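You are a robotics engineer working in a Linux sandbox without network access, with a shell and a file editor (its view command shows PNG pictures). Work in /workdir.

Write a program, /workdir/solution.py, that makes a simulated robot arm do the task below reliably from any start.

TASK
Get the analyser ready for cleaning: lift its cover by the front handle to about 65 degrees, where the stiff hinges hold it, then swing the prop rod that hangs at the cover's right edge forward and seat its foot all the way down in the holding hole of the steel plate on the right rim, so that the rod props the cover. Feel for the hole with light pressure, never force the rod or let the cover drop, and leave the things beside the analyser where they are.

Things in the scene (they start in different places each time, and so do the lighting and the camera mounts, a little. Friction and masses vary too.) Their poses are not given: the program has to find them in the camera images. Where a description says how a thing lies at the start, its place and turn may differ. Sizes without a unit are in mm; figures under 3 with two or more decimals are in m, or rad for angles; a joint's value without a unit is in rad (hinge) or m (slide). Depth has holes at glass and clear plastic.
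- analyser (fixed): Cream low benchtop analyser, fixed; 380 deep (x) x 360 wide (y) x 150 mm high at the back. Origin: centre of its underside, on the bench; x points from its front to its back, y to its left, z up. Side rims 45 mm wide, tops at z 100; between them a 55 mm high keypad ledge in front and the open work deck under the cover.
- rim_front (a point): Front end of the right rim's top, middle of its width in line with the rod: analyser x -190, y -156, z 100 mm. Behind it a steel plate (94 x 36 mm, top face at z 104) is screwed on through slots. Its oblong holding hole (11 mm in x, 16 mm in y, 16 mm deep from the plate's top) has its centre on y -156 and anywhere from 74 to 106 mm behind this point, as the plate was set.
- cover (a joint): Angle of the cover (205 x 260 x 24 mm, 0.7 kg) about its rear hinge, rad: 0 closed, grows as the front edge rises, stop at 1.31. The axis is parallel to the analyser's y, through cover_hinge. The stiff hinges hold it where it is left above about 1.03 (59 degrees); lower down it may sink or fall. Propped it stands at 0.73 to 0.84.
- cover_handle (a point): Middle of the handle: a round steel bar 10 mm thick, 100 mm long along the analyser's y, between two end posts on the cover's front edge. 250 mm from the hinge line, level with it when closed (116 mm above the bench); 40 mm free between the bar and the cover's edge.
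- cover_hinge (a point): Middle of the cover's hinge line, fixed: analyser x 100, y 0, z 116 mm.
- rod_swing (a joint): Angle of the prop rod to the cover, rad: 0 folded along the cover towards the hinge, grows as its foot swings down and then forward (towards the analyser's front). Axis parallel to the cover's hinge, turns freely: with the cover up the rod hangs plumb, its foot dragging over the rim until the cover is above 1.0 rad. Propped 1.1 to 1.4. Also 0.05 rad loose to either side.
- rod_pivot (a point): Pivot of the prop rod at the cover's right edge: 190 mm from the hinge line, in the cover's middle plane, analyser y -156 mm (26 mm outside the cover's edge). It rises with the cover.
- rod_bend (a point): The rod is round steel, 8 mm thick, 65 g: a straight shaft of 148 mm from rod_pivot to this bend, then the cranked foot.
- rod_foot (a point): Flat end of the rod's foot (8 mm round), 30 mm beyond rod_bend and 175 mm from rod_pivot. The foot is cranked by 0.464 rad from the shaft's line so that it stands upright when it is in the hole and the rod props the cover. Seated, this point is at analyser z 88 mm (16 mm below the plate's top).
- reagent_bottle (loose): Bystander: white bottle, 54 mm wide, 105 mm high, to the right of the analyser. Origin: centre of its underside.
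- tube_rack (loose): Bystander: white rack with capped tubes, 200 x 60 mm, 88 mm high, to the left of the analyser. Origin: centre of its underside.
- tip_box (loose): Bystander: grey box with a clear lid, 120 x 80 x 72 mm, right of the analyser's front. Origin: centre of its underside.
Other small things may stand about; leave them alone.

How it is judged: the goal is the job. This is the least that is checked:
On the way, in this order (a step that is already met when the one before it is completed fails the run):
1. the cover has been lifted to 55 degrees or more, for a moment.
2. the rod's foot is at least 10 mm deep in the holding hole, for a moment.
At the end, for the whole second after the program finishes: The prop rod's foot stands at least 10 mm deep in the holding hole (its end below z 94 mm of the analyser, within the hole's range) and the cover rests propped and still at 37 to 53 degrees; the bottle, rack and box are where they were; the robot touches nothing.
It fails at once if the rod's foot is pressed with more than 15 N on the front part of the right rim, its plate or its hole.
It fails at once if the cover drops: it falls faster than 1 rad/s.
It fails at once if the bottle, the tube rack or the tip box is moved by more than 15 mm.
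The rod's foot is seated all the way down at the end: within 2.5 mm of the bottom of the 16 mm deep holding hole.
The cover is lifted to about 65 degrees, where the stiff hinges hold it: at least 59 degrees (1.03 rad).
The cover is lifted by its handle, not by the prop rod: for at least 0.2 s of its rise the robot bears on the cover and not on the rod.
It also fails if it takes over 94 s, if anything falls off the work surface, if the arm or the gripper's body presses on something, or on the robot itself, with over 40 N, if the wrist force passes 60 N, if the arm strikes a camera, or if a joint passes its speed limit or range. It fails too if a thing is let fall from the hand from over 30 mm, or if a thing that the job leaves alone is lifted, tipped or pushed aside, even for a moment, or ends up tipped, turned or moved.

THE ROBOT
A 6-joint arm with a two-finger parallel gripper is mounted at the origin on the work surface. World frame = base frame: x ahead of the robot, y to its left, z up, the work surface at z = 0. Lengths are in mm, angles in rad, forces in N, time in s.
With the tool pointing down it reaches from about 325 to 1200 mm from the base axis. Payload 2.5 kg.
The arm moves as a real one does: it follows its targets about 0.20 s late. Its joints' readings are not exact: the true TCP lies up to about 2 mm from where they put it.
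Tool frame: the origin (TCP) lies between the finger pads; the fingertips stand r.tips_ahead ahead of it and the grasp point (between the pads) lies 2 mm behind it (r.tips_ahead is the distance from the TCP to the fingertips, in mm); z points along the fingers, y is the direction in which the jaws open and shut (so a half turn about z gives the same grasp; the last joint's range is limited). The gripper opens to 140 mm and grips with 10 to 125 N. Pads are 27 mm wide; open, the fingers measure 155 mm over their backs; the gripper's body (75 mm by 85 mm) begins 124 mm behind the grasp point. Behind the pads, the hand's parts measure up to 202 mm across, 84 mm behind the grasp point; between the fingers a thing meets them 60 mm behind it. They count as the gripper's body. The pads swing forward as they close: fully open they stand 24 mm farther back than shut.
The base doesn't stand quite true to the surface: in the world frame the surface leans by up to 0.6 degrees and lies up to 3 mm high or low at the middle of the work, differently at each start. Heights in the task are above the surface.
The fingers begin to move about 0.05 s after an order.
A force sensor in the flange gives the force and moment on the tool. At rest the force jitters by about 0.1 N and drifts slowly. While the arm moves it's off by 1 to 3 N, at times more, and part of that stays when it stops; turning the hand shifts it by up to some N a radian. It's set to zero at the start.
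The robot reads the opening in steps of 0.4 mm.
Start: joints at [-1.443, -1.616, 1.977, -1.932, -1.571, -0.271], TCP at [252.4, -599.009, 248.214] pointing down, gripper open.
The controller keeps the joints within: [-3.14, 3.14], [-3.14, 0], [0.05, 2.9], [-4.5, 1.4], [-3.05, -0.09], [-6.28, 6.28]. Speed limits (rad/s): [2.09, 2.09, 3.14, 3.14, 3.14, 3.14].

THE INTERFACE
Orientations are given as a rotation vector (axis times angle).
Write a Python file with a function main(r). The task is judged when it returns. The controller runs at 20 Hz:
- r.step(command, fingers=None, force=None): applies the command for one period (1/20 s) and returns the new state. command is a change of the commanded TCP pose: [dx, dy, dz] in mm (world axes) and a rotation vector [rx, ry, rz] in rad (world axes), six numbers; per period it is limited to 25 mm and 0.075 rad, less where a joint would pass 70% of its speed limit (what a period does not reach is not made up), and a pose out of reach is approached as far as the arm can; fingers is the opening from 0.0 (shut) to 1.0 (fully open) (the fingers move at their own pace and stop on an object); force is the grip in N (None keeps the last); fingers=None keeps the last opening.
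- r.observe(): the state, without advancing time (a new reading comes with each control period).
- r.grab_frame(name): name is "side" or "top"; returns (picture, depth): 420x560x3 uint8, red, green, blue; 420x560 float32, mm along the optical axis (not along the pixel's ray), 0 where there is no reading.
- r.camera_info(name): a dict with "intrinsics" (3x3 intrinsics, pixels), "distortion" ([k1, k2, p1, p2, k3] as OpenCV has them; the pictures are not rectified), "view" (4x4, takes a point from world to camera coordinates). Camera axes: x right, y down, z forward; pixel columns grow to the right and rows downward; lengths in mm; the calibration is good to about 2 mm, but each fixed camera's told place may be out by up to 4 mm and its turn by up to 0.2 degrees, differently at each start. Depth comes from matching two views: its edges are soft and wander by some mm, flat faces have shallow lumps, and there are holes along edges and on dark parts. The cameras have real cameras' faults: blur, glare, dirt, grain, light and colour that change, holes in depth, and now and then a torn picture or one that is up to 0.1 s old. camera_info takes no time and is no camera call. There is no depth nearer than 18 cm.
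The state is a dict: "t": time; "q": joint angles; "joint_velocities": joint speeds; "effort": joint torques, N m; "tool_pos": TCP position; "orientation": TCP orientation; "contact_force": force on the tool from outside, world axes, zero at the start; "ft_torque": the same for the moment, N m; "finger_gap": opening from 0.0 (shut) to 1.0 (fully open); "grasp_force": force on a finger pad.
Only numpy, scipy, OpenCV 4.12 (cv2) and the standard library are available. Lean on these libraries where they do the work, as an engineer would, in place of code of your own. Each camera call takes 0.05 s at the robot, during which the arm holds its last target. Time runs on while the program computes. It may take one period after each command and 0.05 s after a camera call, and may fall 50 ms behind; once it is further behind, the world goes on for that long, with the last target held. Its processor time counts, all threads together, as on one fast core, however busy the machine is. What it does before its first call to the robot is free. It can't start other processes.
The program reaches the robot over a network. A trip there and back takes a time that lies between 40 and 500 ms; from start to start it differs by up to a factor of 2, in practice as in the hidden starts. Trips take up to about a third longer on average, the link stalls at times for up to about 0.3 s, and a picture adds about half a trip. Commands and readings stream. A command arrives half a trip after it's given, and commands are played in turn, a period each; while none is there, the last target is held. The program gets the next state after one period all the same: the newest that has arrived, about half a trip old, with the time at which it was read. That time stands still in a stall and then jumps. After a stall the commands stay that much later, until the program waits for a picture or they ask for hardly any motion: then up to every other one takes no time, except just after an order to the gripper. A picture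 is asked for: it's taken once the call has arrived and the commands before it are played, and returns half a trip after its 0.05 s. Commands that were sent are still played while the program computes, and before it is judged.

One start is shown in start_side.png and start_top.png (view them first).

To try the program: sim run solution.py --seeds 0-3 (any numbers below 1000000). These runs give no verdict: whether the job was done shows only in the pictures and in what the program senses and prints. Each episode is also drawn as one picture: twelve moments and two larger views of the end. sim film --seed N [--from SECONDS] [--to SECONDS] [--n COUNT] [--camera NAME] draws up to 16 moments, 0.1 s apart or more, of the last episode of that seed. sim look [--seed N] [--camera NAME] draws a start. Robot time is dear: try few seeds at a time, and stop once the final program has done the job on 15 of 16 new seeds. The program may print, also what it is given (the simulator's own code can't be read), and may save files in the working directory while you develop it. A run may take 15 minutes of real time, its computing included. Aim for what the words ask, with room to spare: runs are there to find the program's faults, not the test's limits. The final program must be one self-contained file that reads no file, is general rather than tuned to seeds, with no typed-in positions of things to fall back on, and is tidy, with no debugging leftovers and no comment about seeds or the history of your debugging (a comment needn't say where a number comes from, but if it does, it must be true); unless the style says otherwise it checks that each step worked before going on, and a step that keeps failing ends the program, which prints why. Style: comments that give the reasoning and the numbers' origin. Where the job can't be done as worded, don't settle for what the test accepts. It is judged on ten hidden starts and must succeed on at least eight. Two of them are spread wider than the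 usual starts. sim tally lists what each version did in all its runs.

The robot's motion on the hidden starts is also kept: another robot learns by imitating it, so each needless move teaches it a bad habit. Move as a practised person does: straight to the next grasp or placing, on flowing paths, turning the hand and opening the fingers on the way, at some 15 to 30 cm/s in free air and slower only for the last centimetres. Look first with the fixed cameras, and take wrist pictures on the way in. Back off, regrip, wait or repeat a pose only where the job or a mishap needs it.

View /workdir/start_side.png

View /workdir/start_top.png

```bash
cd /workdir; ls -la; sim --help; sim run --help; sim look --help; sim film --help; nproc; python3 -c "import matplotlib, scipy; print(scipy.__version__)"
```

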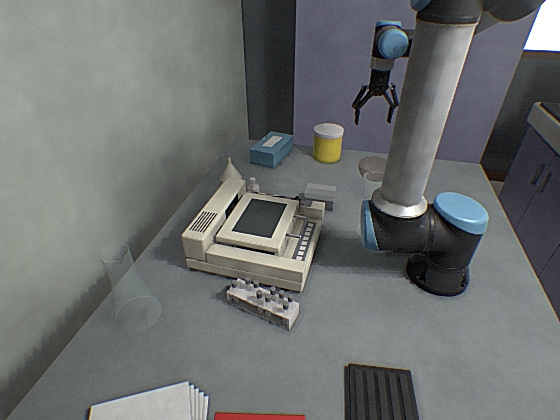

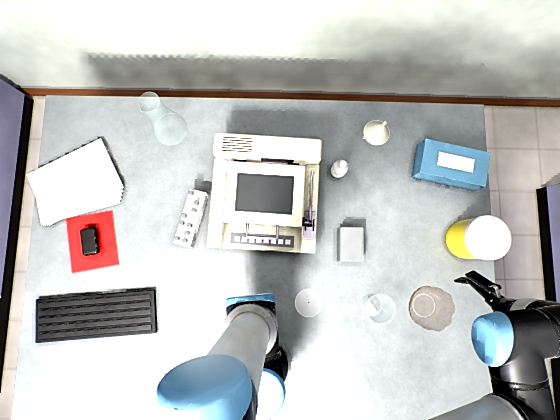

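```text
total 620
drwxr-xr-x  3 agent agent   4096 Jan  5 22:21 .
drwxr-xr-x 23 root  root    4096 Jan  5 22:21 ..
drwxr-xr-x  2 agent agent   4096 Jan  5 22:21 pics
-rw-r--r--  1 agent agent 369797 Jan  1  1970 start_side.png
-rw-r--r--  1 agent agent 246762 Jan  1  1970 start_top.png
usage: sim [-h] {run,look,film,tally} ...

positional arguments:
  {run,look,film,tally}

options:
  -h, --help            show this help message and exit
usage: sim run [-h] [--seeds SEEDS] [--film] program

positional arguments:
  program

options:
  -h, --help     show this help message and exit
  --seeds SEEDS
  --film
usage: sim look [-h] [--seed SEED] [--camera CAMERA]

options:
  -h, --help       show this help message and exit
  --seed SEED
  --camera CAMERA
usage: sim film [-h] [--seed SEED] [--from START] [--to STOP] [--n N]
                [--camera CAMERA]

options:
  -h, --help       show this help message and exit
  --seed SEED
  --from START
  --to STOP
  --n N
  --camera CAMERA
4
Traceback (most recent call last):
  File "<string>", line 1, in <module>
    import matplotlib, scipy; print(scipy.__version__)
    ^^^^^^^^^^^^^^^^^^^^^^^^
ModuleNotFoundError: No module named 'matplotlib'
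```

```bash
cd /workdir; mkdir -p data; cat > cap.py <<'E'
import numpy as np, pickle, time
def main(r):
    d={'s0':r.observe(),'tips':r.tips_ahead}
    for n in ('top','side'):
        d[n+'_info']=r.camera_info(n)
        d[n]=[]
        for i in range(3):
            d[n].append(r.grab_frame(n)); print(r.observe()['t'])
    k=int(abs(d['top_info']['view'][0][3])*1000)%100000
    print(k,d['s0'],d['tips'],d['top_info'],d['side_info'],[a for a in dir(r) if a[0]!='_'])
    pickle.dump(d,open('/workdir/data/c%05d.pkl'%k,'wb'))
E
sim run cap.py --seeds 0-5; ls -la data pics
```

```text
seed 0: ran (2.07 s)
  peaks (forces smoothed over 0.04 s; joint_speed as a share of its limit): {'wrist_N': 0.03, 'joint_speed': 0.0}
  printed:
    0.1
    0.225
    0.3667
    0.4917
    0.6167
    0.7167
    61306 {'t': 0.0, 'q': array([-1.44301741, -1.61630957,  1.9774334 , -1.93189346, -1.57080041,
           -0.27104554]), 'joint_velocities': array([-6.45971835e-06, -2.57630244e-04, -1.22258942e-03, -3.32361825e-04,
           -9.87382740e-04,  2.25630828e-04]), 'effort': array([-1.87615024e-01, -3.99791801e+01, -4.47567553e+01, -4.29192863e+00,
           -9.49763568e-03,  6.61702000e-03]), 'tool_pos': array([ 252.38676199, -598.99287998,  248.19697075]), 'orientation': array([-2.61745751e+00,  1.73735734e+00,  3.23051268e-05]), 'contact_force': array([0., 0., 0.]), 'ft_torque': array([-6.52789237e-05, -9.18495312e-04,  5.55607366e-04]), 'grasp_force': 0.0, 'finger_gap': 1.0002857142857142} 17.0 {'intrinsics': array([[343.5075 ,   0.     , 278.00375],
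           [  0.     , 343.02625, 209.66625],
           [  0.     ,   0.     ,   1.     ]]), 'distortion': array([-0.05533,  0.06123, -0.00026,  0.00124, -0.02078]), 'view': array([[-5.89372814e-03, -9.99976304e-01, -3.55746100e-03,
            -6.13068355e+01],
           [-9.87837416e-01,  6.37488190e-03, -1.55359585e-01,
             5.48945569e+02],
           [ 1.55378582e-01,  2.59854593e-03, -9.87851580e-01,
             1.15911583e+03],
           [ 0.00000000e+00,  0.00000000e+00,  0.00000000e+00,
             1.00000000e+00]])} {'intrinsics': array([[341.8625 ,   0.     , 283.56   ],
           [  0.     , 341.38125, 212.11625],
           [  0.     ,   0.     ,   1.     ]]), 'distortion': array([-0.05513,  0.06234, -0.00062,  0.00087, -0.02063]), 'view': array([[-9.66027695e-01, -2.58064903e-01,  1.38923815e-02,
             5.05207623e+02],
           [-1.63000640e-01,  5.66690789e-01, -8.07646173e-01,
             2.06368869e+02],
           [ 2.00552447e-01, -7.82473038e-01, -5.89503741e-01,
             1.04739839e+03],
           [ 0.00000000e+00,  0.00000000e+00,  0.00000000e+00,
             1.00000000e+00]])} ['IKError', 'camera_info', 'grab_frame', 'observe', 'step', 'tips_ahead']
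seed 1: ran (2.38 s)
  peaks (forces smoothed over 0.04 s; joint_speed as a share of its limit): {'wrist_N': 0.03, 'joint_speed': 0.0}
  printed:
    0.1333
    0.325
    0.5167
    0.6833
    0.8417
    1.025
    40808 {'t': 0.0, 'q': array([-1.4429963 , -1.6162901 ,  1.97740383, -1.93191449, -1.57079432,
           -0.27098954]), 'joint_velocities': array([-4.80288009e-04,  6.46426704e-05, -9.03724108e-04,  3.59218467e-04,
            3.19061098e-04,  1.05997440e-03]), 'effort': array([ 3.44020886e-01, -4.04029640e+01, -4.46590773e+01, -4.27750076e+00,
            2.96986624e-02,  1.52902728e-02]), 'tool_pos': array([ 252.40462032, -599.01173661,  248.20664726]), 'orientation': array([ 2.61744010e+00, -1.73741156e+00,  6.93696573e-06]), 'contact_force': array([0., 0., 0.]), 'ft_torque': array([0.01064588, 0.00709685, 0.00401149]), 'grasp_force': 0.0, 'finger_gap': 1.0002857142857142} 17.0 {'intrinsics': array([[343.5075 ,   0.     , 278.00375],
           [  0.     , 343.02625, 209.66625],
           [  0.     ,   0.     ,   1.     ]]), 'distortion': array([-0.05533,  0.06123, -0.00026,  0.00124, -0.02078]), 'view': array([[-2.00143818e-02, -9.99797690e-01, -2.00110059e-03,
            -4.08085551e+01],
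           [-9.87582536e-01,  2.00817126e-02, -1.55812257e-01,
             5.48499077e+02],
           [ 1.55820920e-01, -1.14223399e-03, -9.87784661e-01,
             1.18051447e+03],
           [ 0.00000000e+00,  0.00000000e+00,  0.00000000e+00,
             1.00000000e+00]])} {'intrinsics': array([[341.8625 ,   0.     , 283.56   ],
           [  0.     , 341.38125, 212.11625],
           [  0.     ,   0.     ,   1.     ]]), 'distortion': array([-0.05513,  0.06234, -0.00062,  0.00087, -0.02063]), 'view': array([[-9.72967387e-01, -2.30720332e-01, -1.01287486e-02,
             5.13499028e+02],
           [-1.29042407e-01,  5.79508972e-01, -8.04684664e-01,
             1.78592151e+02],
           [ 1.91526813e-01, -7.81624898e-01, -5.93616037e-01,
             1.07121618e+03],
           [ 0.00000000e+00,  0.00000000e+00,  0.00000000e+00,
             1.00000000e+00]])} ['IKError', 'camera_info', 'grab_frame', 'observe', 'step', 'tips_ahead']
seed 2: ran (2.32 s)
  peaks (forces smoothed over 0.04 s; joint_speed as a share of its limit): {'wrist_N': 0.06, 'joint_speed': 0.0}
  printed:
    0.2167
    0.35
    0.525
    0.675
    0.8333
    0.9833
    73267 {'t': 0.0, 'q': array([-1.44296775, -1.61628933,  1.97741748, -1.93189557, -1.57081751,
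           -0.27097248]), 'joint_velocities': array([-0.0005925 , -0.00062142,  0.00058053,  0.00050861,  0.00012282,
           -0.00062541]), 'effort': array([-3.15283087e-01, -3.99251223e+01, -4.47770595e+01, -4.29479115e+00,
           -1.29327574e-02, -1.17299826e-02]), 'tool_pos': array([ 252.41205643, -598.99177005,  248.19496587]), 'orientation': array([-2.61744513e+00,  1.73739324e+00,  5.48831306e-05]), 'contact_force': array([0., 0., 0.]), 'ft_torque': array([-0.00016343,  0.00154661,  0.00116629]), 'grasp_force': 0.0, 'finger_gap': 1.0002857142857142} 17.0 {'intrinsics': array([[343.5075 ,   0.     , 278.00375],
           [  0.     , 343.02625, 209.66625],
           [  0.     ,   0.     ,   1.     ]]), 'distortion': array([-0.05533,  0.06123, -0.00026,  0.00124, -0.02078]), 'view': array([[ 1.47313345e-02, -9.99673722e-01,  2.08671566e-02,
            -7.32676938e+01],
           [-9.86940469e-01, -1.78853969e-02, -1.60089424e-01,
             5.49151976e+02],
           [ 1.60410408e-01, -1.82363104e-02, -9.86881927e-01,
             1.17839342e+03],
           [ 0.00000000e+00,  0.00000000e+00,  0.00000000e+00,
             1.00000000e+00]])} {'intrinsics': array([[341.8625 ,   0.     , 283.56   ],
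           [  0.     , 341.38125, 212.11625],
           [  0.     ,   0.     ,   1.     ]]), 'distortion': array([-0.05513,  0.06234, -0.00062,  0.00087, -0.02063]), 'view': array([[-9.65187734e-01, -2.61557926e-01,  2.99426714e-04,
             5.16479582e+02],
           [-1.57072699e-01,  5.78705542e-01, -8.00267494e-01,
             2.05132919e+02],
           [ 2.09143026e-01, -7.72455401e-01, -5.99643100e-01,
             1.07780645e+03],
           [ 0.00000000e+00,  0.00000000e+00,  0.00000000e+00,
             1.00000000e+00]])} ['IKError', 'camera_info', 'grab_frame', 'observe', 'step', 'tips_ahead']
seed 3: ran (2.16 s)
  peaks (forces smoothed over 0.04 s; joint_speed as a share of its limit): {'wrist_N': 0.03, 'joint_speed': 0.0}
  printed:
    0.1083
    0.25
    0.3917
    0.5333
    0.6917
    0.825
    48394 {'t': 0.0, 'q': array([-1.4429884 , -1.6162932 ,  1.97739639, -1.93189797, -1.57076589,
           -0.27100061]), 'joint_velocities': array([-0.00035797,  0.00049529, -0.00016462,  0.00094384, -0.00046808,
           -0.0004471 ]), 'effort': array([-4.59629602e-01, -4.03528976e+01, -4.46894675e+01, -4.26447443e+00,
           -2.29102836e-02, -2.29563642e-03]), 'tool_pos': array([ 252.41880778, -599.0066872 ,  248.21147716]), 'orientation': array([-2.61744071e+00,  1.73737619e+00, -3.45459740e-05]), 'contact_force': array([0., 0., 0.]), 'ft_torque': array([-0.00838091,  0.00131268,  0.00638898]), 'grasp_force': 0.0, 'finger_gap': 1.0002857142857142} 17.0 {'intrinsics': array([[343.5075 ,   0.     , 278.00375],
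           [  0.     , 343.02625, 209.66625],
           [  0.     ,   0.     ,   1.     ]]), 'distortion': array([-0.05533,  0.06123, -0.00026,  0.00124, -0.02078]), 'view': array([[ 2.32603099e-02, -9.99669745e-01, -1.09251477e-02,
            -4.83949180e+01],
           [-9.89980524e-01, -2.15096869e-02, -1.39556062e-01,
             5.26846023e+02],
           [ 1.39274977e-01,  1.40618007e-02, -9.90153900e-01,
             1.18919130e+03],
           [ 0.00000000e+00,  0.00000000e+00,  0.00000000e+00,
             1.00000000e+00]])} {'intrinsics': array([[341.8625 ,   0.     , 283.56   ],
           [  0.     , 341.38125, 212.11625],
           [  0.     ,   0.     ,   1.     ]]), 'distortion': array([-0.05513,  0.06234, -0.00062,  0.00087, -0.02063]), 'view': array([[-9.67948330e-01, -2.51144199e-01, -1.61935256e-03,
             4.90852904e+02],
           [-1.40282776e-01,  5.45997071e-01, -8.25958801e-01,
             2.05366765e+02],
           [ 2.08318923e-01, -7.99258275e-01, -5.63728159e-01,
             1.05833501e+03],
           [ 0.00000000e+00,  0.00000000e+00,  0.00000000e+00,
             1.00000000e+00]])} ['IKError', 'camera_info', 'grab_frame', 'observe', 'step', 'tips_ahead']
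seed 4: ran (2.22 s)
  peaks (forces smoothed over 0.04 s; joint_speed as a share of its limit): {'wrist_N': 0.04, 'joint_speed': 0.0}
  printed:
    0.125
    0.2583
    0.4167
    0.575
    0.7167
    0.8833
    51592 {'t': 0.0, 'q': array([-1.44299124, -1.61628924,  1.97741151, -1.93188084, -1.57079001,
           -0.27100171]), 'joint_velocities': array([ 0.00012379,  0.00028004, -0.00021657, -0.00059834, -0.00057568,
            0.00034682]), 'effort': array([ 2.96993275e-01, -4.05489501e+01, -4.46455171e+01, -4.27017555e+00,
           -7.05980633e-03, -9.00033398e-03]), 'tool_pos': array([ 252.40712459, -598.9947099 ,  248.19704041]), 'orientation': array([-2.61742953e+00,  1.73737207e+00,  3.13373574e-05]), 'contact_force': array([0., 0., 0.]), 'ft_torque': array([ 0.00148671, -0.00278064,  0.01301203]), 'grasp_force': 0.0, 'finger_gap': 1.0002857142857142} 17.0 {'intrinsics': array([[343.5075 ,   0.     , 278.00375],
           [  0.     , 343.02625, 209.66625],
           [  0.     ,   0.     ,   1.     ]]), 'distortion': array([-0.05533,  0.06123, -0.00026,  0.00124, -0.02078]), 'view': array([[ 1.31160328e-02, -9.99844850e-01, -1.17578119e-02,
            -5.15924022e+01],
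           [-9.87008903e-01, -1.10627655e-02, -1.60284250e-01,
             5.51011770e+02],
           [ 1.60129308e-01,  1.37073585e-02, -9.87000868e-01,
             1.18615139e+03],
           [ 0.00000000e+00,  0.00000000e+00,  0.00000000e+00,
             1.00000000e+00]])} {'intrinsics': array([[341.8625 ,   0.     , 283.56   ],
           [  0.     , 341.38125, 212.11625],
           [  0.     ,   0.     ,   1.     ]]), 'distortion': array([-0.05513,  0.06234, -0.00062,  0.00087, -0.02063]), 'view': array([[-9.77191874e-01, -2.12093941e-01,  1.05925691e-02,
             4.90748770e+02],
           [-1.35923349e-01,  5.86364546e-01, -7.98562122e-01,
             1.99685104e+02],
           [ 1.63159081e-01, -7.81788193e-01, -6.01819188e-01,
             1.07420304e+03],
           [ 0.00000000e+00,  0.00000000e+00,  0.00000000e+00,
             1.00000000e+00]])} ['IKError', 'camera_info', 'grab_frame', 'observe', 'step', 'tips_ahead']
seed 5: ran (2.51 s)
  peaks (forces smoothed over 0.04 s; joint_speed as a share of its limit): {'wrist_N': 0.03, 'joint_speed': 0.0}
  printed:
    0.1167
    0.4833
    0.65
    0.8333
    0.9917
    1.1667
    54220 {'t': 0.0, 'q': array([-1.44298671, -1.6163117 ,  1.97740597, -1.93192997, -1.57078604,
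           -0.2710285 ]), 'joint_velocities': array([ 2.32129305e-04,  1.28758724e-03, -7.54900780e-04, -9.38771800e-04,
            3.66931387e-04, -7.38440500e-05]), 'effort': array([-3.05476530e-01, -3.98151164e+01, -4.48304945e+01, -4.28538680e+00,
           -2.80511310e-02,  7.52730678e-03]), 'tool_pos': array([ 252.41353603, -599.0116284 ,  248.22063632]), 'orientation': array([ 2.61746479e+00, -1.73733641e+00,  5.27078774e-05]), 'contact_force': array([0., 0., 0.]), 'ft_torque': array([-0.01252266, -0.00440436, -0.00106836]), 'grasp_force': 0.0, 'finger_gap': 1.0002857142857142} 17.0 {'intrinsics': array([[343.5075 ,   0.     , 278.00375],
           [  0.     , 343.02625, 209.66625],
           [  0.     ,   0.     ,   1.     ]]), 'distortion': array([-0.05533,  0.06123, -0.00026,  0.00124, -0.02078]), 'view': array([[-1.47452067e-02, -9.99857806e-01,  8.18208651e-03,
            -5.42202101e+01],
           [-9.88484507e-01,  1.33439986e-02, -1.50732603e-01,
             5.39280432e+02],
           [ 1.50601988e-01, -1.03104491e-02, -9.88540710e-01,
             1.17239645e+03],
           [ 0.00000000e+00,  0.00000000e+00,  0.00000000e+00,
             1.00000000e+00]])} {'intrinsics': array([[341.8625 ,   0.     , 283.56   ],
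           [  0.     , 341.38125, 212.11625],
           [  0.     ,   0.     ,   1.     ]]), 'distortion': array([-0.05513,  0.06234, -0.00062,  0.00087, -0.02063]), 'view': array([[-9.71125345e-01, -2.37357319e-01, -2.40222150e-02,
             5.05680741e+02],
           [-1.20104891e-01,  5.73417296e-01, -8.10411883e-01,
             1.96847469e+02],
           [ 2.06131946e-01, -7.84126334e-01, -5.85367844e-01,
             1.06459052e+03],
           [ 0.00000000e+00,  0.00000000e+00,  0.00000000e+00,
             1.00000000e+00]])} ['IKError', 'camera_info', 'grab_frame', 'observe', 'step', 'tips_ahead']
6 run
data:
total 57920
drwxr-xr-x 2 agent agent    4096 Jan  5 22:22 .
drwxr-xr-x 4 agent agent    4096 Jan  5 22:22 ..
-rw-r--r-- 1 agent agent 9880545 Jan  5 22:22 c40808.pkl
-rw-r--r-- 1 agent agent 9880545 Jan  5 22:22 c48394.pkl
-rw-r--r-- 1 agent agent 9880545 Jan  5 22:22 c51592.pkl
-rw-r--r-- 1 agent agent 9880545 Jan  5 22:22 c54220.pkl
-rw-r--r-- 1 agent agent 9880545 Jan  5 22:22 c61306.pkl
-rw-r--r-- 1 agent agent 9880545 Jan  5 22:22 c73267.pkl

pics:
total 8
drwxr-xr-x 2 agent agent 4096 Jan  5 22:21 .
drwxr-xr-x 4 agent agent 4096 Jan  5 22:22 ..
```

```bash
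cd /workdir; i=0; for k in 61306 40808 73267 48394 51592 54220; do mv data/c$k.pkl data/s$i.pkl; i=$((i+1)); done
cat > v.py <<'E'
import pickle,cv2,numpy as np
T=[];S=[]
for i in range(6):
    d=pickle.load(open(f'data/s{i}.pkl','rb'))
    T.append(cv2.resize(d['top'][0][0][110:290,180:380,::-1],None,fx=3,fy=3,interpolation=cv2.INTER_CUBIC))
    S.append(cv2.resize(d['side'][0][0][140:320,160:360,::-1],None,fx=3,fy=3,interpolation=cv2.INTER_CUBIC))
for n,L in(('t',T),('s',S)): cv2.imwrite(f'pics/{n}.png',np.vstack([np.hstack(L[:3]),np.hstack(L[3:])]))
E
python3 v.py; sim look --seed 0 --camera foo; sim look --seed 0; sim film --seed 0 --n 2
```

View /workdir/pics/t.png

View /workdir/pics/s.png

```text
picture: /workdir/pics/look_2.png
picture: /workdir/pics/part_0_0.png
refused: cameras: side, top
```

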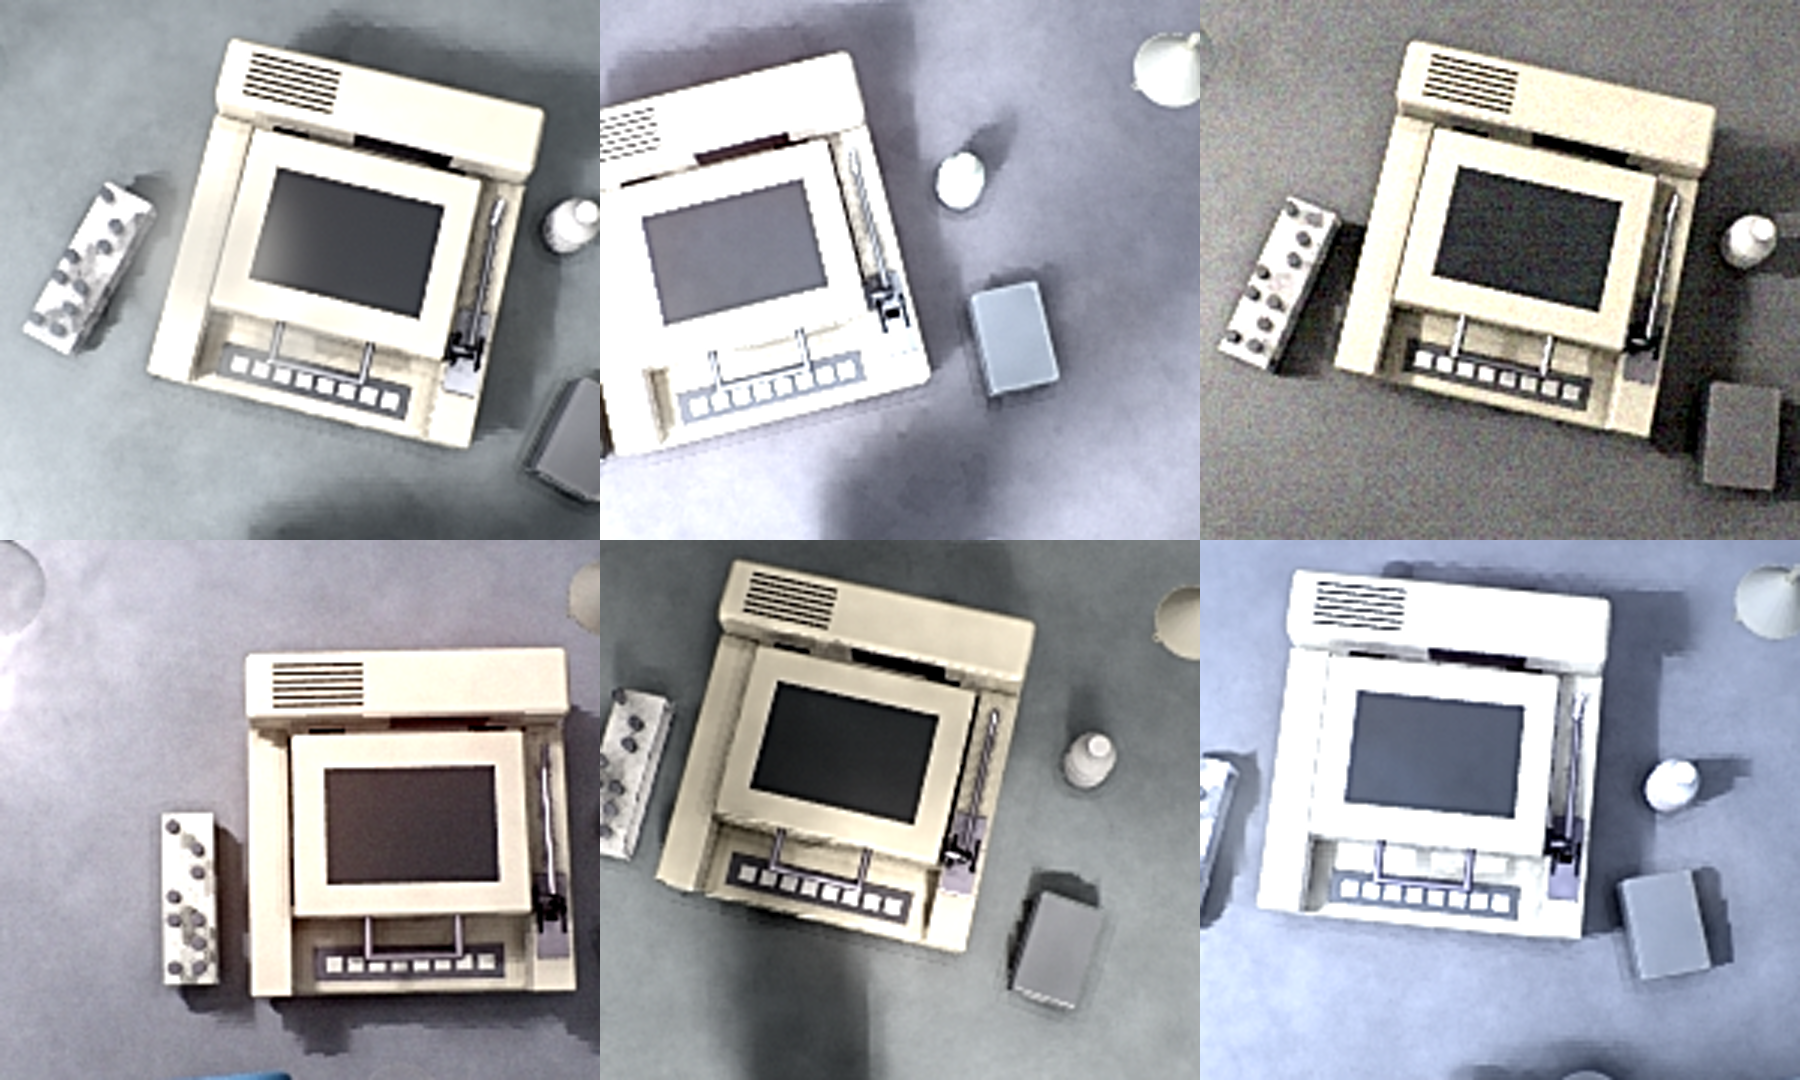

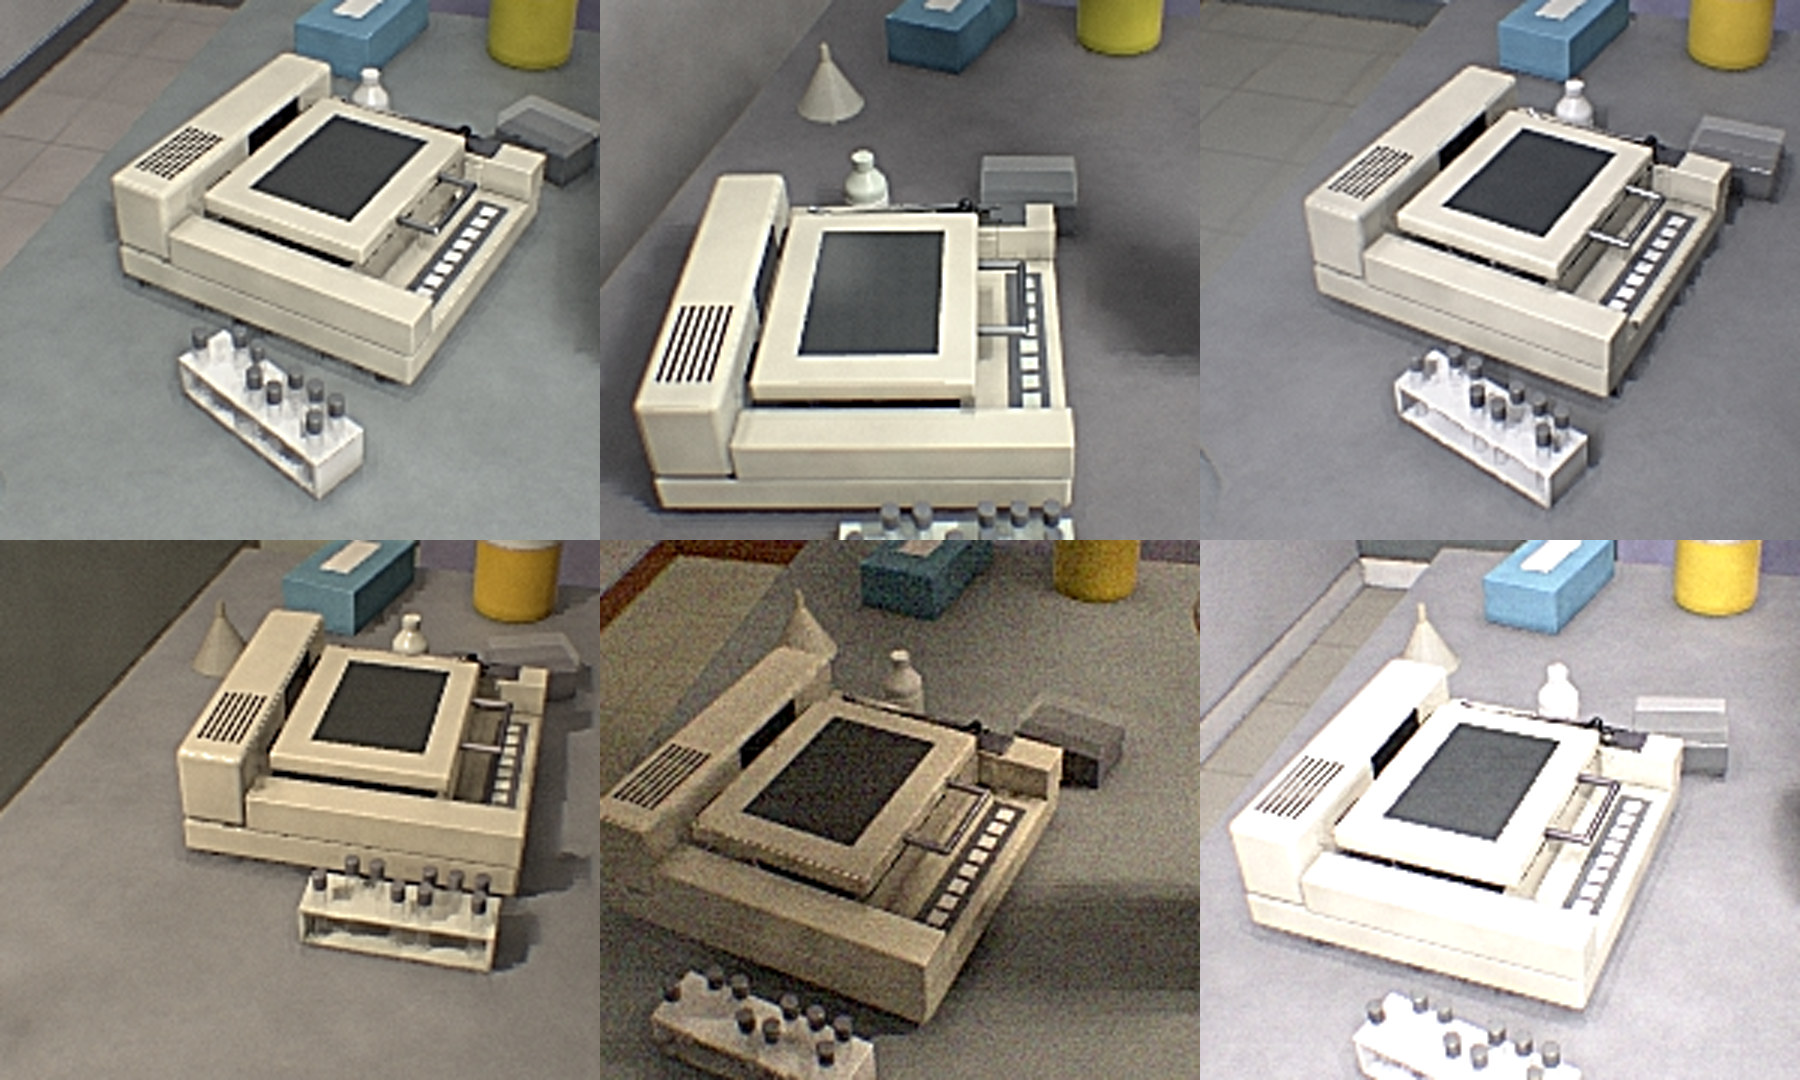

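```bash
cd /workdir; cat > lib.py <<'E'
import pickle,cv2,numpy as np
def load(i): return pickle.load(open(f'data/s{i}.pkl','rb'))
def rays(info):
    u,v=np.meshgrid(np.arange(560.),np.arange(420.))
    n=cv2.undistortPoints(np.stack([u,v],-1).reshape(-1,1,2),info['intrinsics'],info['distortion']).reshape(420,560,2)
    return np.dstack([n,np.ones((420,560))])
def cloud(info,dep):
    V=np.linalg.inv(info['view'])
    P=(rays(info)*dep[...,None])@V[:3,:3].T+V[:3,3]
    P[dep<=0]=np.nan
    return P
E
cat > v.py <<'E'
from lib import *
T=[];S=[]
for i in range(6):
    d=load(i)
    for n,L,sl in(('top',T,np.s_[110:290,170:370]),('side',S,np.s_[140:320,160:360])):
        P=cloud(d[n+'_info'],d[n][0][1]); z=P[...,2][sl]
        c=cv2.applyColorMap(np.clip(np.nan_to_num(z+10)*1.5,0,255).astype('u1'),cv2.COLORMAP_TURBO); c[np.isnan(z)]=0
        L.append(cv2.resize(c,None,fx=3,fy=3,interpolation=0))
        a,b=d[n][0][1][sl],d[n][1][1][sl]; m=(a>0)&(b>0); print(n,np.median(abs(a-b)[m]),np.linalg.inv(d[n+'_info']['view'])[:3,3])
cv2.imwrite(f'pics/t.png',np.vstack([np.hstack(T[:3]),np.hstack(S[:3])]))
E
python3 v.py
```

View /workdir/pics/t.png

View /workdir/pics/part_0_0.png

View /workdir/pics/look_2.png

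```text
top 3.1600952 [ 361.80587263  -67.81686163 1230.10026457]
side 2.9959717 [311.62450384 832.99001669 777.09975795]
top 3.2614746 [ 356.92250152  -50.4666762  1251.47529901]
side 2.969757 [317.49714667 852.26815142 784.8025729 ]
top 3.288391 [ 354.03307095  -41.93243889 1252.37747809]
side 3.0985107 [305.30483594 848.93518459 810.30576117]
top 3.2733154 [ 357.06839222  -53.76881336 1250.47823645]
side 3.053711 [283.45845783 857.02822295 767.03259794]
top 3.3464355 [ 354.59260957  -61.74768588 1258.44434212]
side 2.8973389 [331.43159759 826.79582835 800.73867041]
top 3.241455 [ 355.70562744  -49.32072363 1240.69240003]
side 3.102539 [295.27561243 841.92474389 794.85215791]
```

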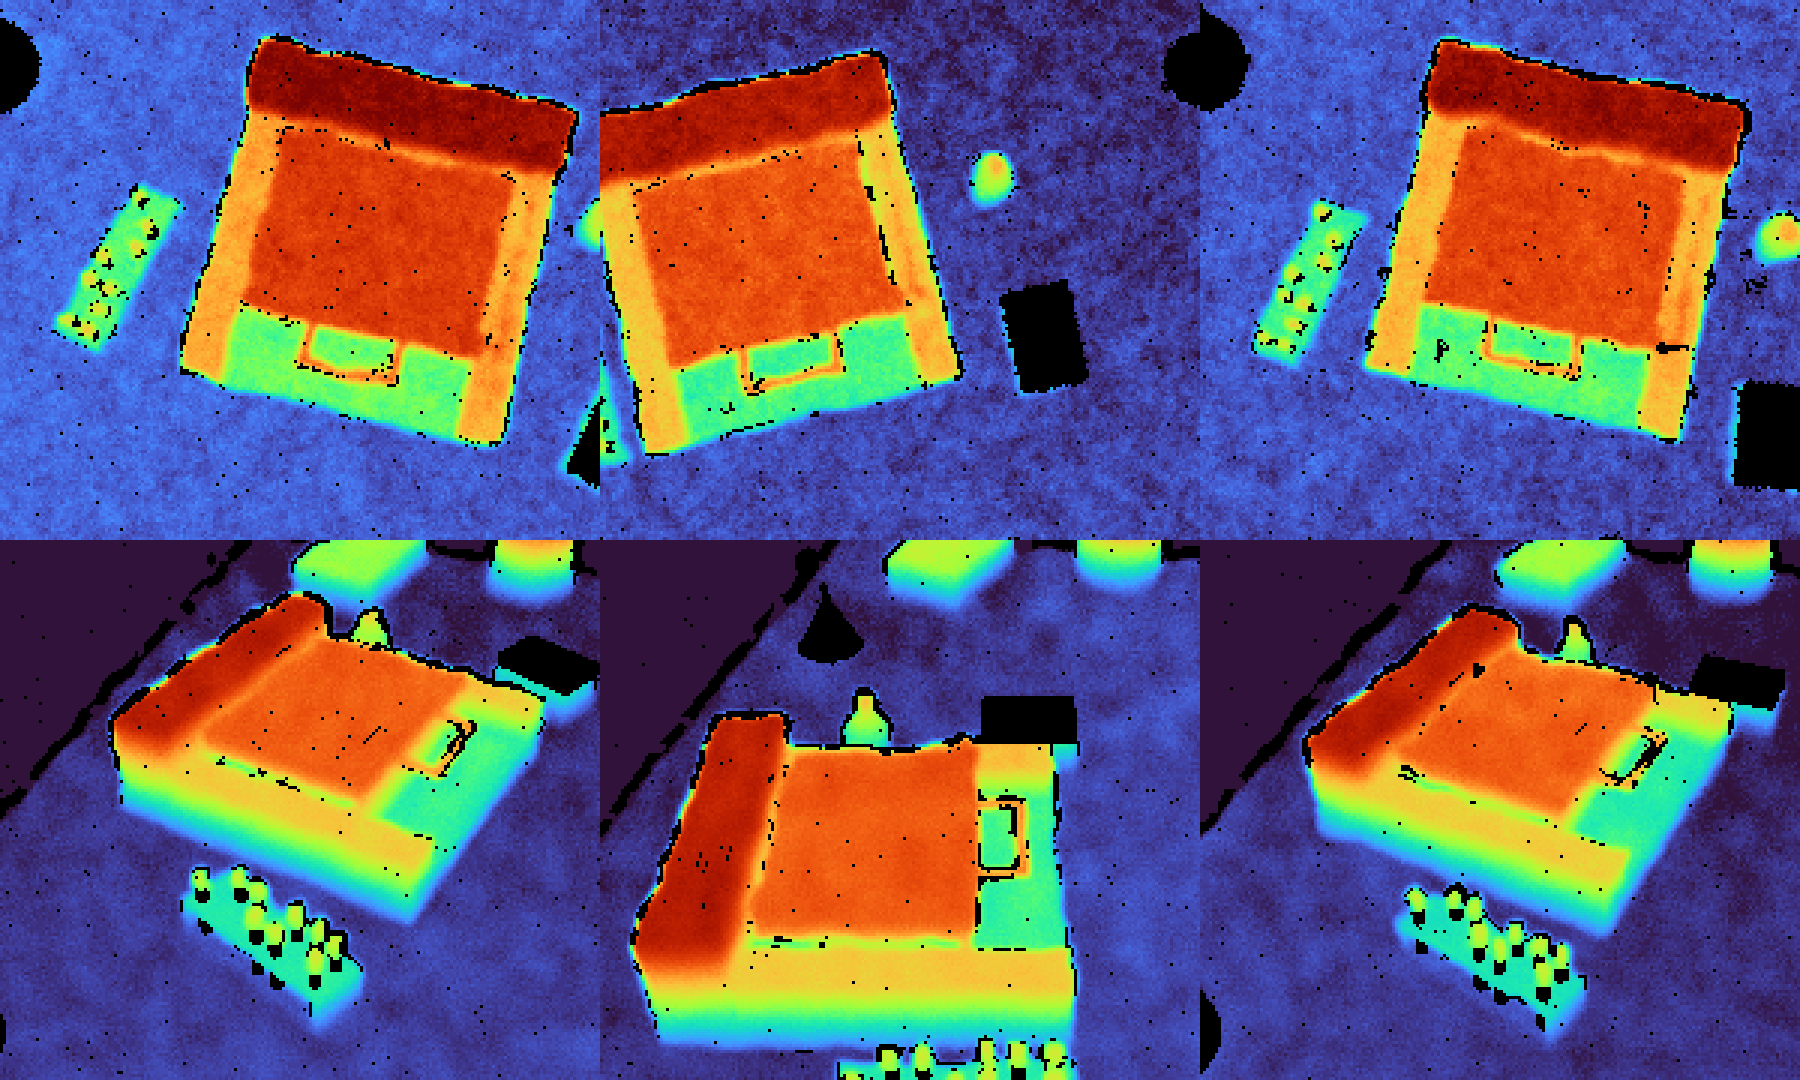

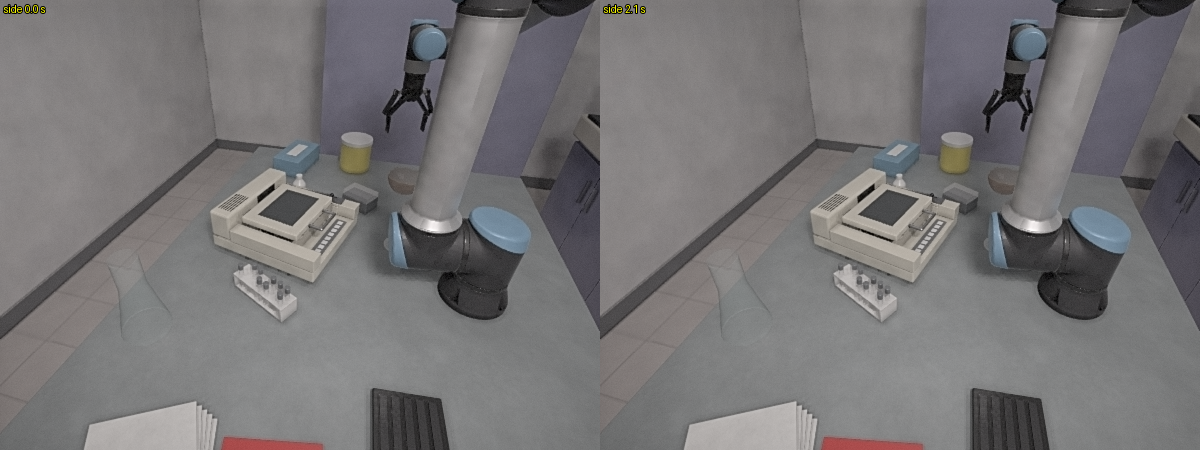

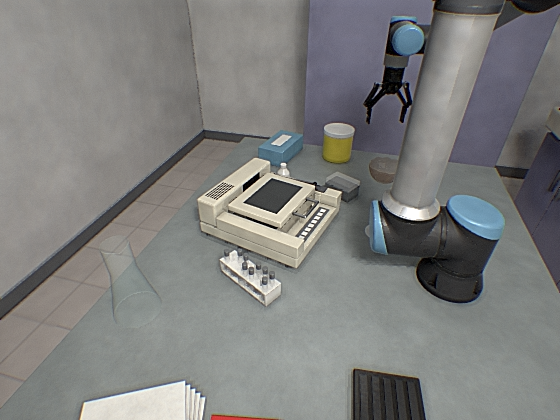

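```bash
cd /workdir; cat >> lib.py <<'E'
def plane(P):
    p=P[::3,::3].reshape(-1,3); p=p[np.isfinite(p[:,0])]
    p=p[(p[:,0]>200)&(p[:,0]<950)&(abs(p[:,1])<550)&(abs(p[:,2])<30)]
    A=np.c_[p[:,0]-600,p[:,1],np.ones(len(p))]; k=np.ones(len(p),bool)
    for t in(15,8,8):
        c=np.linalg.lstsq(A[k],p[k,2],rcond=None)[0]; k=abs(A@c-p[:,2])<t
    return c
def model(x,y):
    h=np.zeros_like(x); b=(abs(x)<190)&(abs(y)<180)
    h[b]=55; h[b&(abs(y)>135)]=100; h[(x>-105)&(x<112)&(abs(y)<135)]=128; h[b&(x>112)]=150
    return h
def coarse(P,c):
    p=P.reshape(-1,3);p=p[np.isfinite(p[:,0])]
    h=p[:,2]-(c[0]*(p[:,0]-600)+c[1]*p[:,1]+c[2]); G=5
    i=((p[:,0]-50)/G).round().astype(int);j=((p[:,1]+650)/G).round().astype(int)
    k=(i>=0)&(i<240)&(j>=0)&(j<260)&(h<200)
    H=np.zeros((240,260),'f4'); np.maximum.at(H,(i[k],j[k]),h[k])
    X,Y=np.mgrid[-54:55,-54:55]*float(G); best=(-1,)
    for a in np.radians(np.arange(-50,51,1)):
        T=model(np.cos(a)*X+np.sin(a)*Y,-np.sin(a)*X+np.cos(a)*Y).astype('f4')
        _,m,_,l=cv2.minMaxLoc(cv2.matchTemplate(H,T,cv2.TM_CCOEFF_NORMED))
        if m>best[0]: best=(m,50+(l[1]+54)*G,-650+(l[0]+54)*G,a)
    return best
def proj(info,W):
    V=info['view'];return cv2.projectPoints((W.reshape(-1,3)@V[:3,:3].T+V[:3,3]),np.zeros(3),np.zeros(3),info['intrinsics'],info['distortion'])[0].reshape(W.shape[:-1]+(2,))
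def ortho(info,img,pose,z,xr=(220,-220),yr=(220,-220),s=1):
    X,Y=np.meshgrid(np.arange(xr[0],xr[1],-s),np.arange(yr[0],yr[1],-s),indexing='ij');x,y,a=pose
    W=np.dstack([x+np.cos(a)*X-np.sin(a)*Y,y+np.sin(a)*X+np.cos(a)*Y,X*0.+z])
    return cv2.remap(img,proj(info,W).astype('f4'),None,cv2.INTER_CUBIC)
E
cat > v.py <<'E'
from lib import *
T=[];S=[];ps=[]
np.set_printoptions(precision=2,suppress=True)
for i in range(6):
    d=load(i)
    for n in('side','top'):
        P=cloud(d[n+'_info'],d[n][0][1]);c=plane(P);print(n,np.degrees(c[:2]),c[2].round(1),end='  ')
    b=coarse(P,c);print(np.array(b));ps.append(b[1:])
    for n,L in(('top',T),('side',S)):
        o=ortho(d[n+'_info'],d[n][0][0],b[1:],128);L.append(o[...,::-1])
        g=ortho(d[n+'_info'],d[n][0][0].astype('f4').mean(2),b[1:],128,(90,-90),(120,-120),.25)
        m=(g<(np.median(g[300:420,400:560])+np.percentile(g,75))/2).astype('u1');_,l=cv2.connectedComponents(m);pts=np.argwhere(l==l[360,480])*-.25+[90,120]
        w,v=np.linalg.eigh(np.cov(pts.T));print('   ',n,pts.mean(0),np.sqrt(12*w),np.degrees(np.arctan(v[1,0]/v[0,0])).round(2))
pickle.dump(ps,open('data/ps.pkl','wb'))
cv2.imwrite(f'pics/t.png',np.vstack([np.hstack(T[:4]),np.hstack(S[:4])]))
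E
python3 v.py
```

View /workdir/pics/t.png

```text
side [-0.16  0.36] -1.5  top [0.04 0.41] 9.0  [   0.94  600.   -120.     -0.24]
    top [ 0.13 -2.72] [129.63 189.33] -0.43
    side [-6.11 -2.56] [128.95 188.14] -0.61
side [-0.61 -0.05] -0.8  top [-0.59  0.23] 0.4  [  0.92 595.   130.     0.23]
    top [-2.37 -2.67] [127.41 187.72] -0.29
    side [-1.76 -7.15] [128.89 188.64] -0.94
side [0.3  0.47] -3.1  top [0.2 0.4] 4.9  [  0.93 610.   -95.    -0.21]
    top [-1.52 -3.39] [129.77 189.4 ] 0.09
    side [-2.54  3.11] [129.48 186.92] -0.2
side [ 0.56 -0.03] -2.2  top [0.55 0.05] 0.4  [   0.93  540.   -165.      0.05]
    top [-4.61  0.09] [129.79 189.57] -0.52
    side [-5.35  1.97] [130.23 190.27] 0.22
side [-0.43  0.01] -3.7  top [-0.46 -0.11] -0.8  [  0.92 640.    10.    -0.21]
    top [-1.77  2.42] [129.2  189.68] 0.28
    side [0.04 6.13] [128.64 189.7 ] -0.06
side [-0.01  0.59] -2.5  top [-0.01  0.52] -7.0  [  0.94 625.     5.    -0.1 ]
    top [-1.78 -1.06] [128.69 188.7 ] -0.7
    side [-0.99  0.03] [128.28 186.15] -0.95
```

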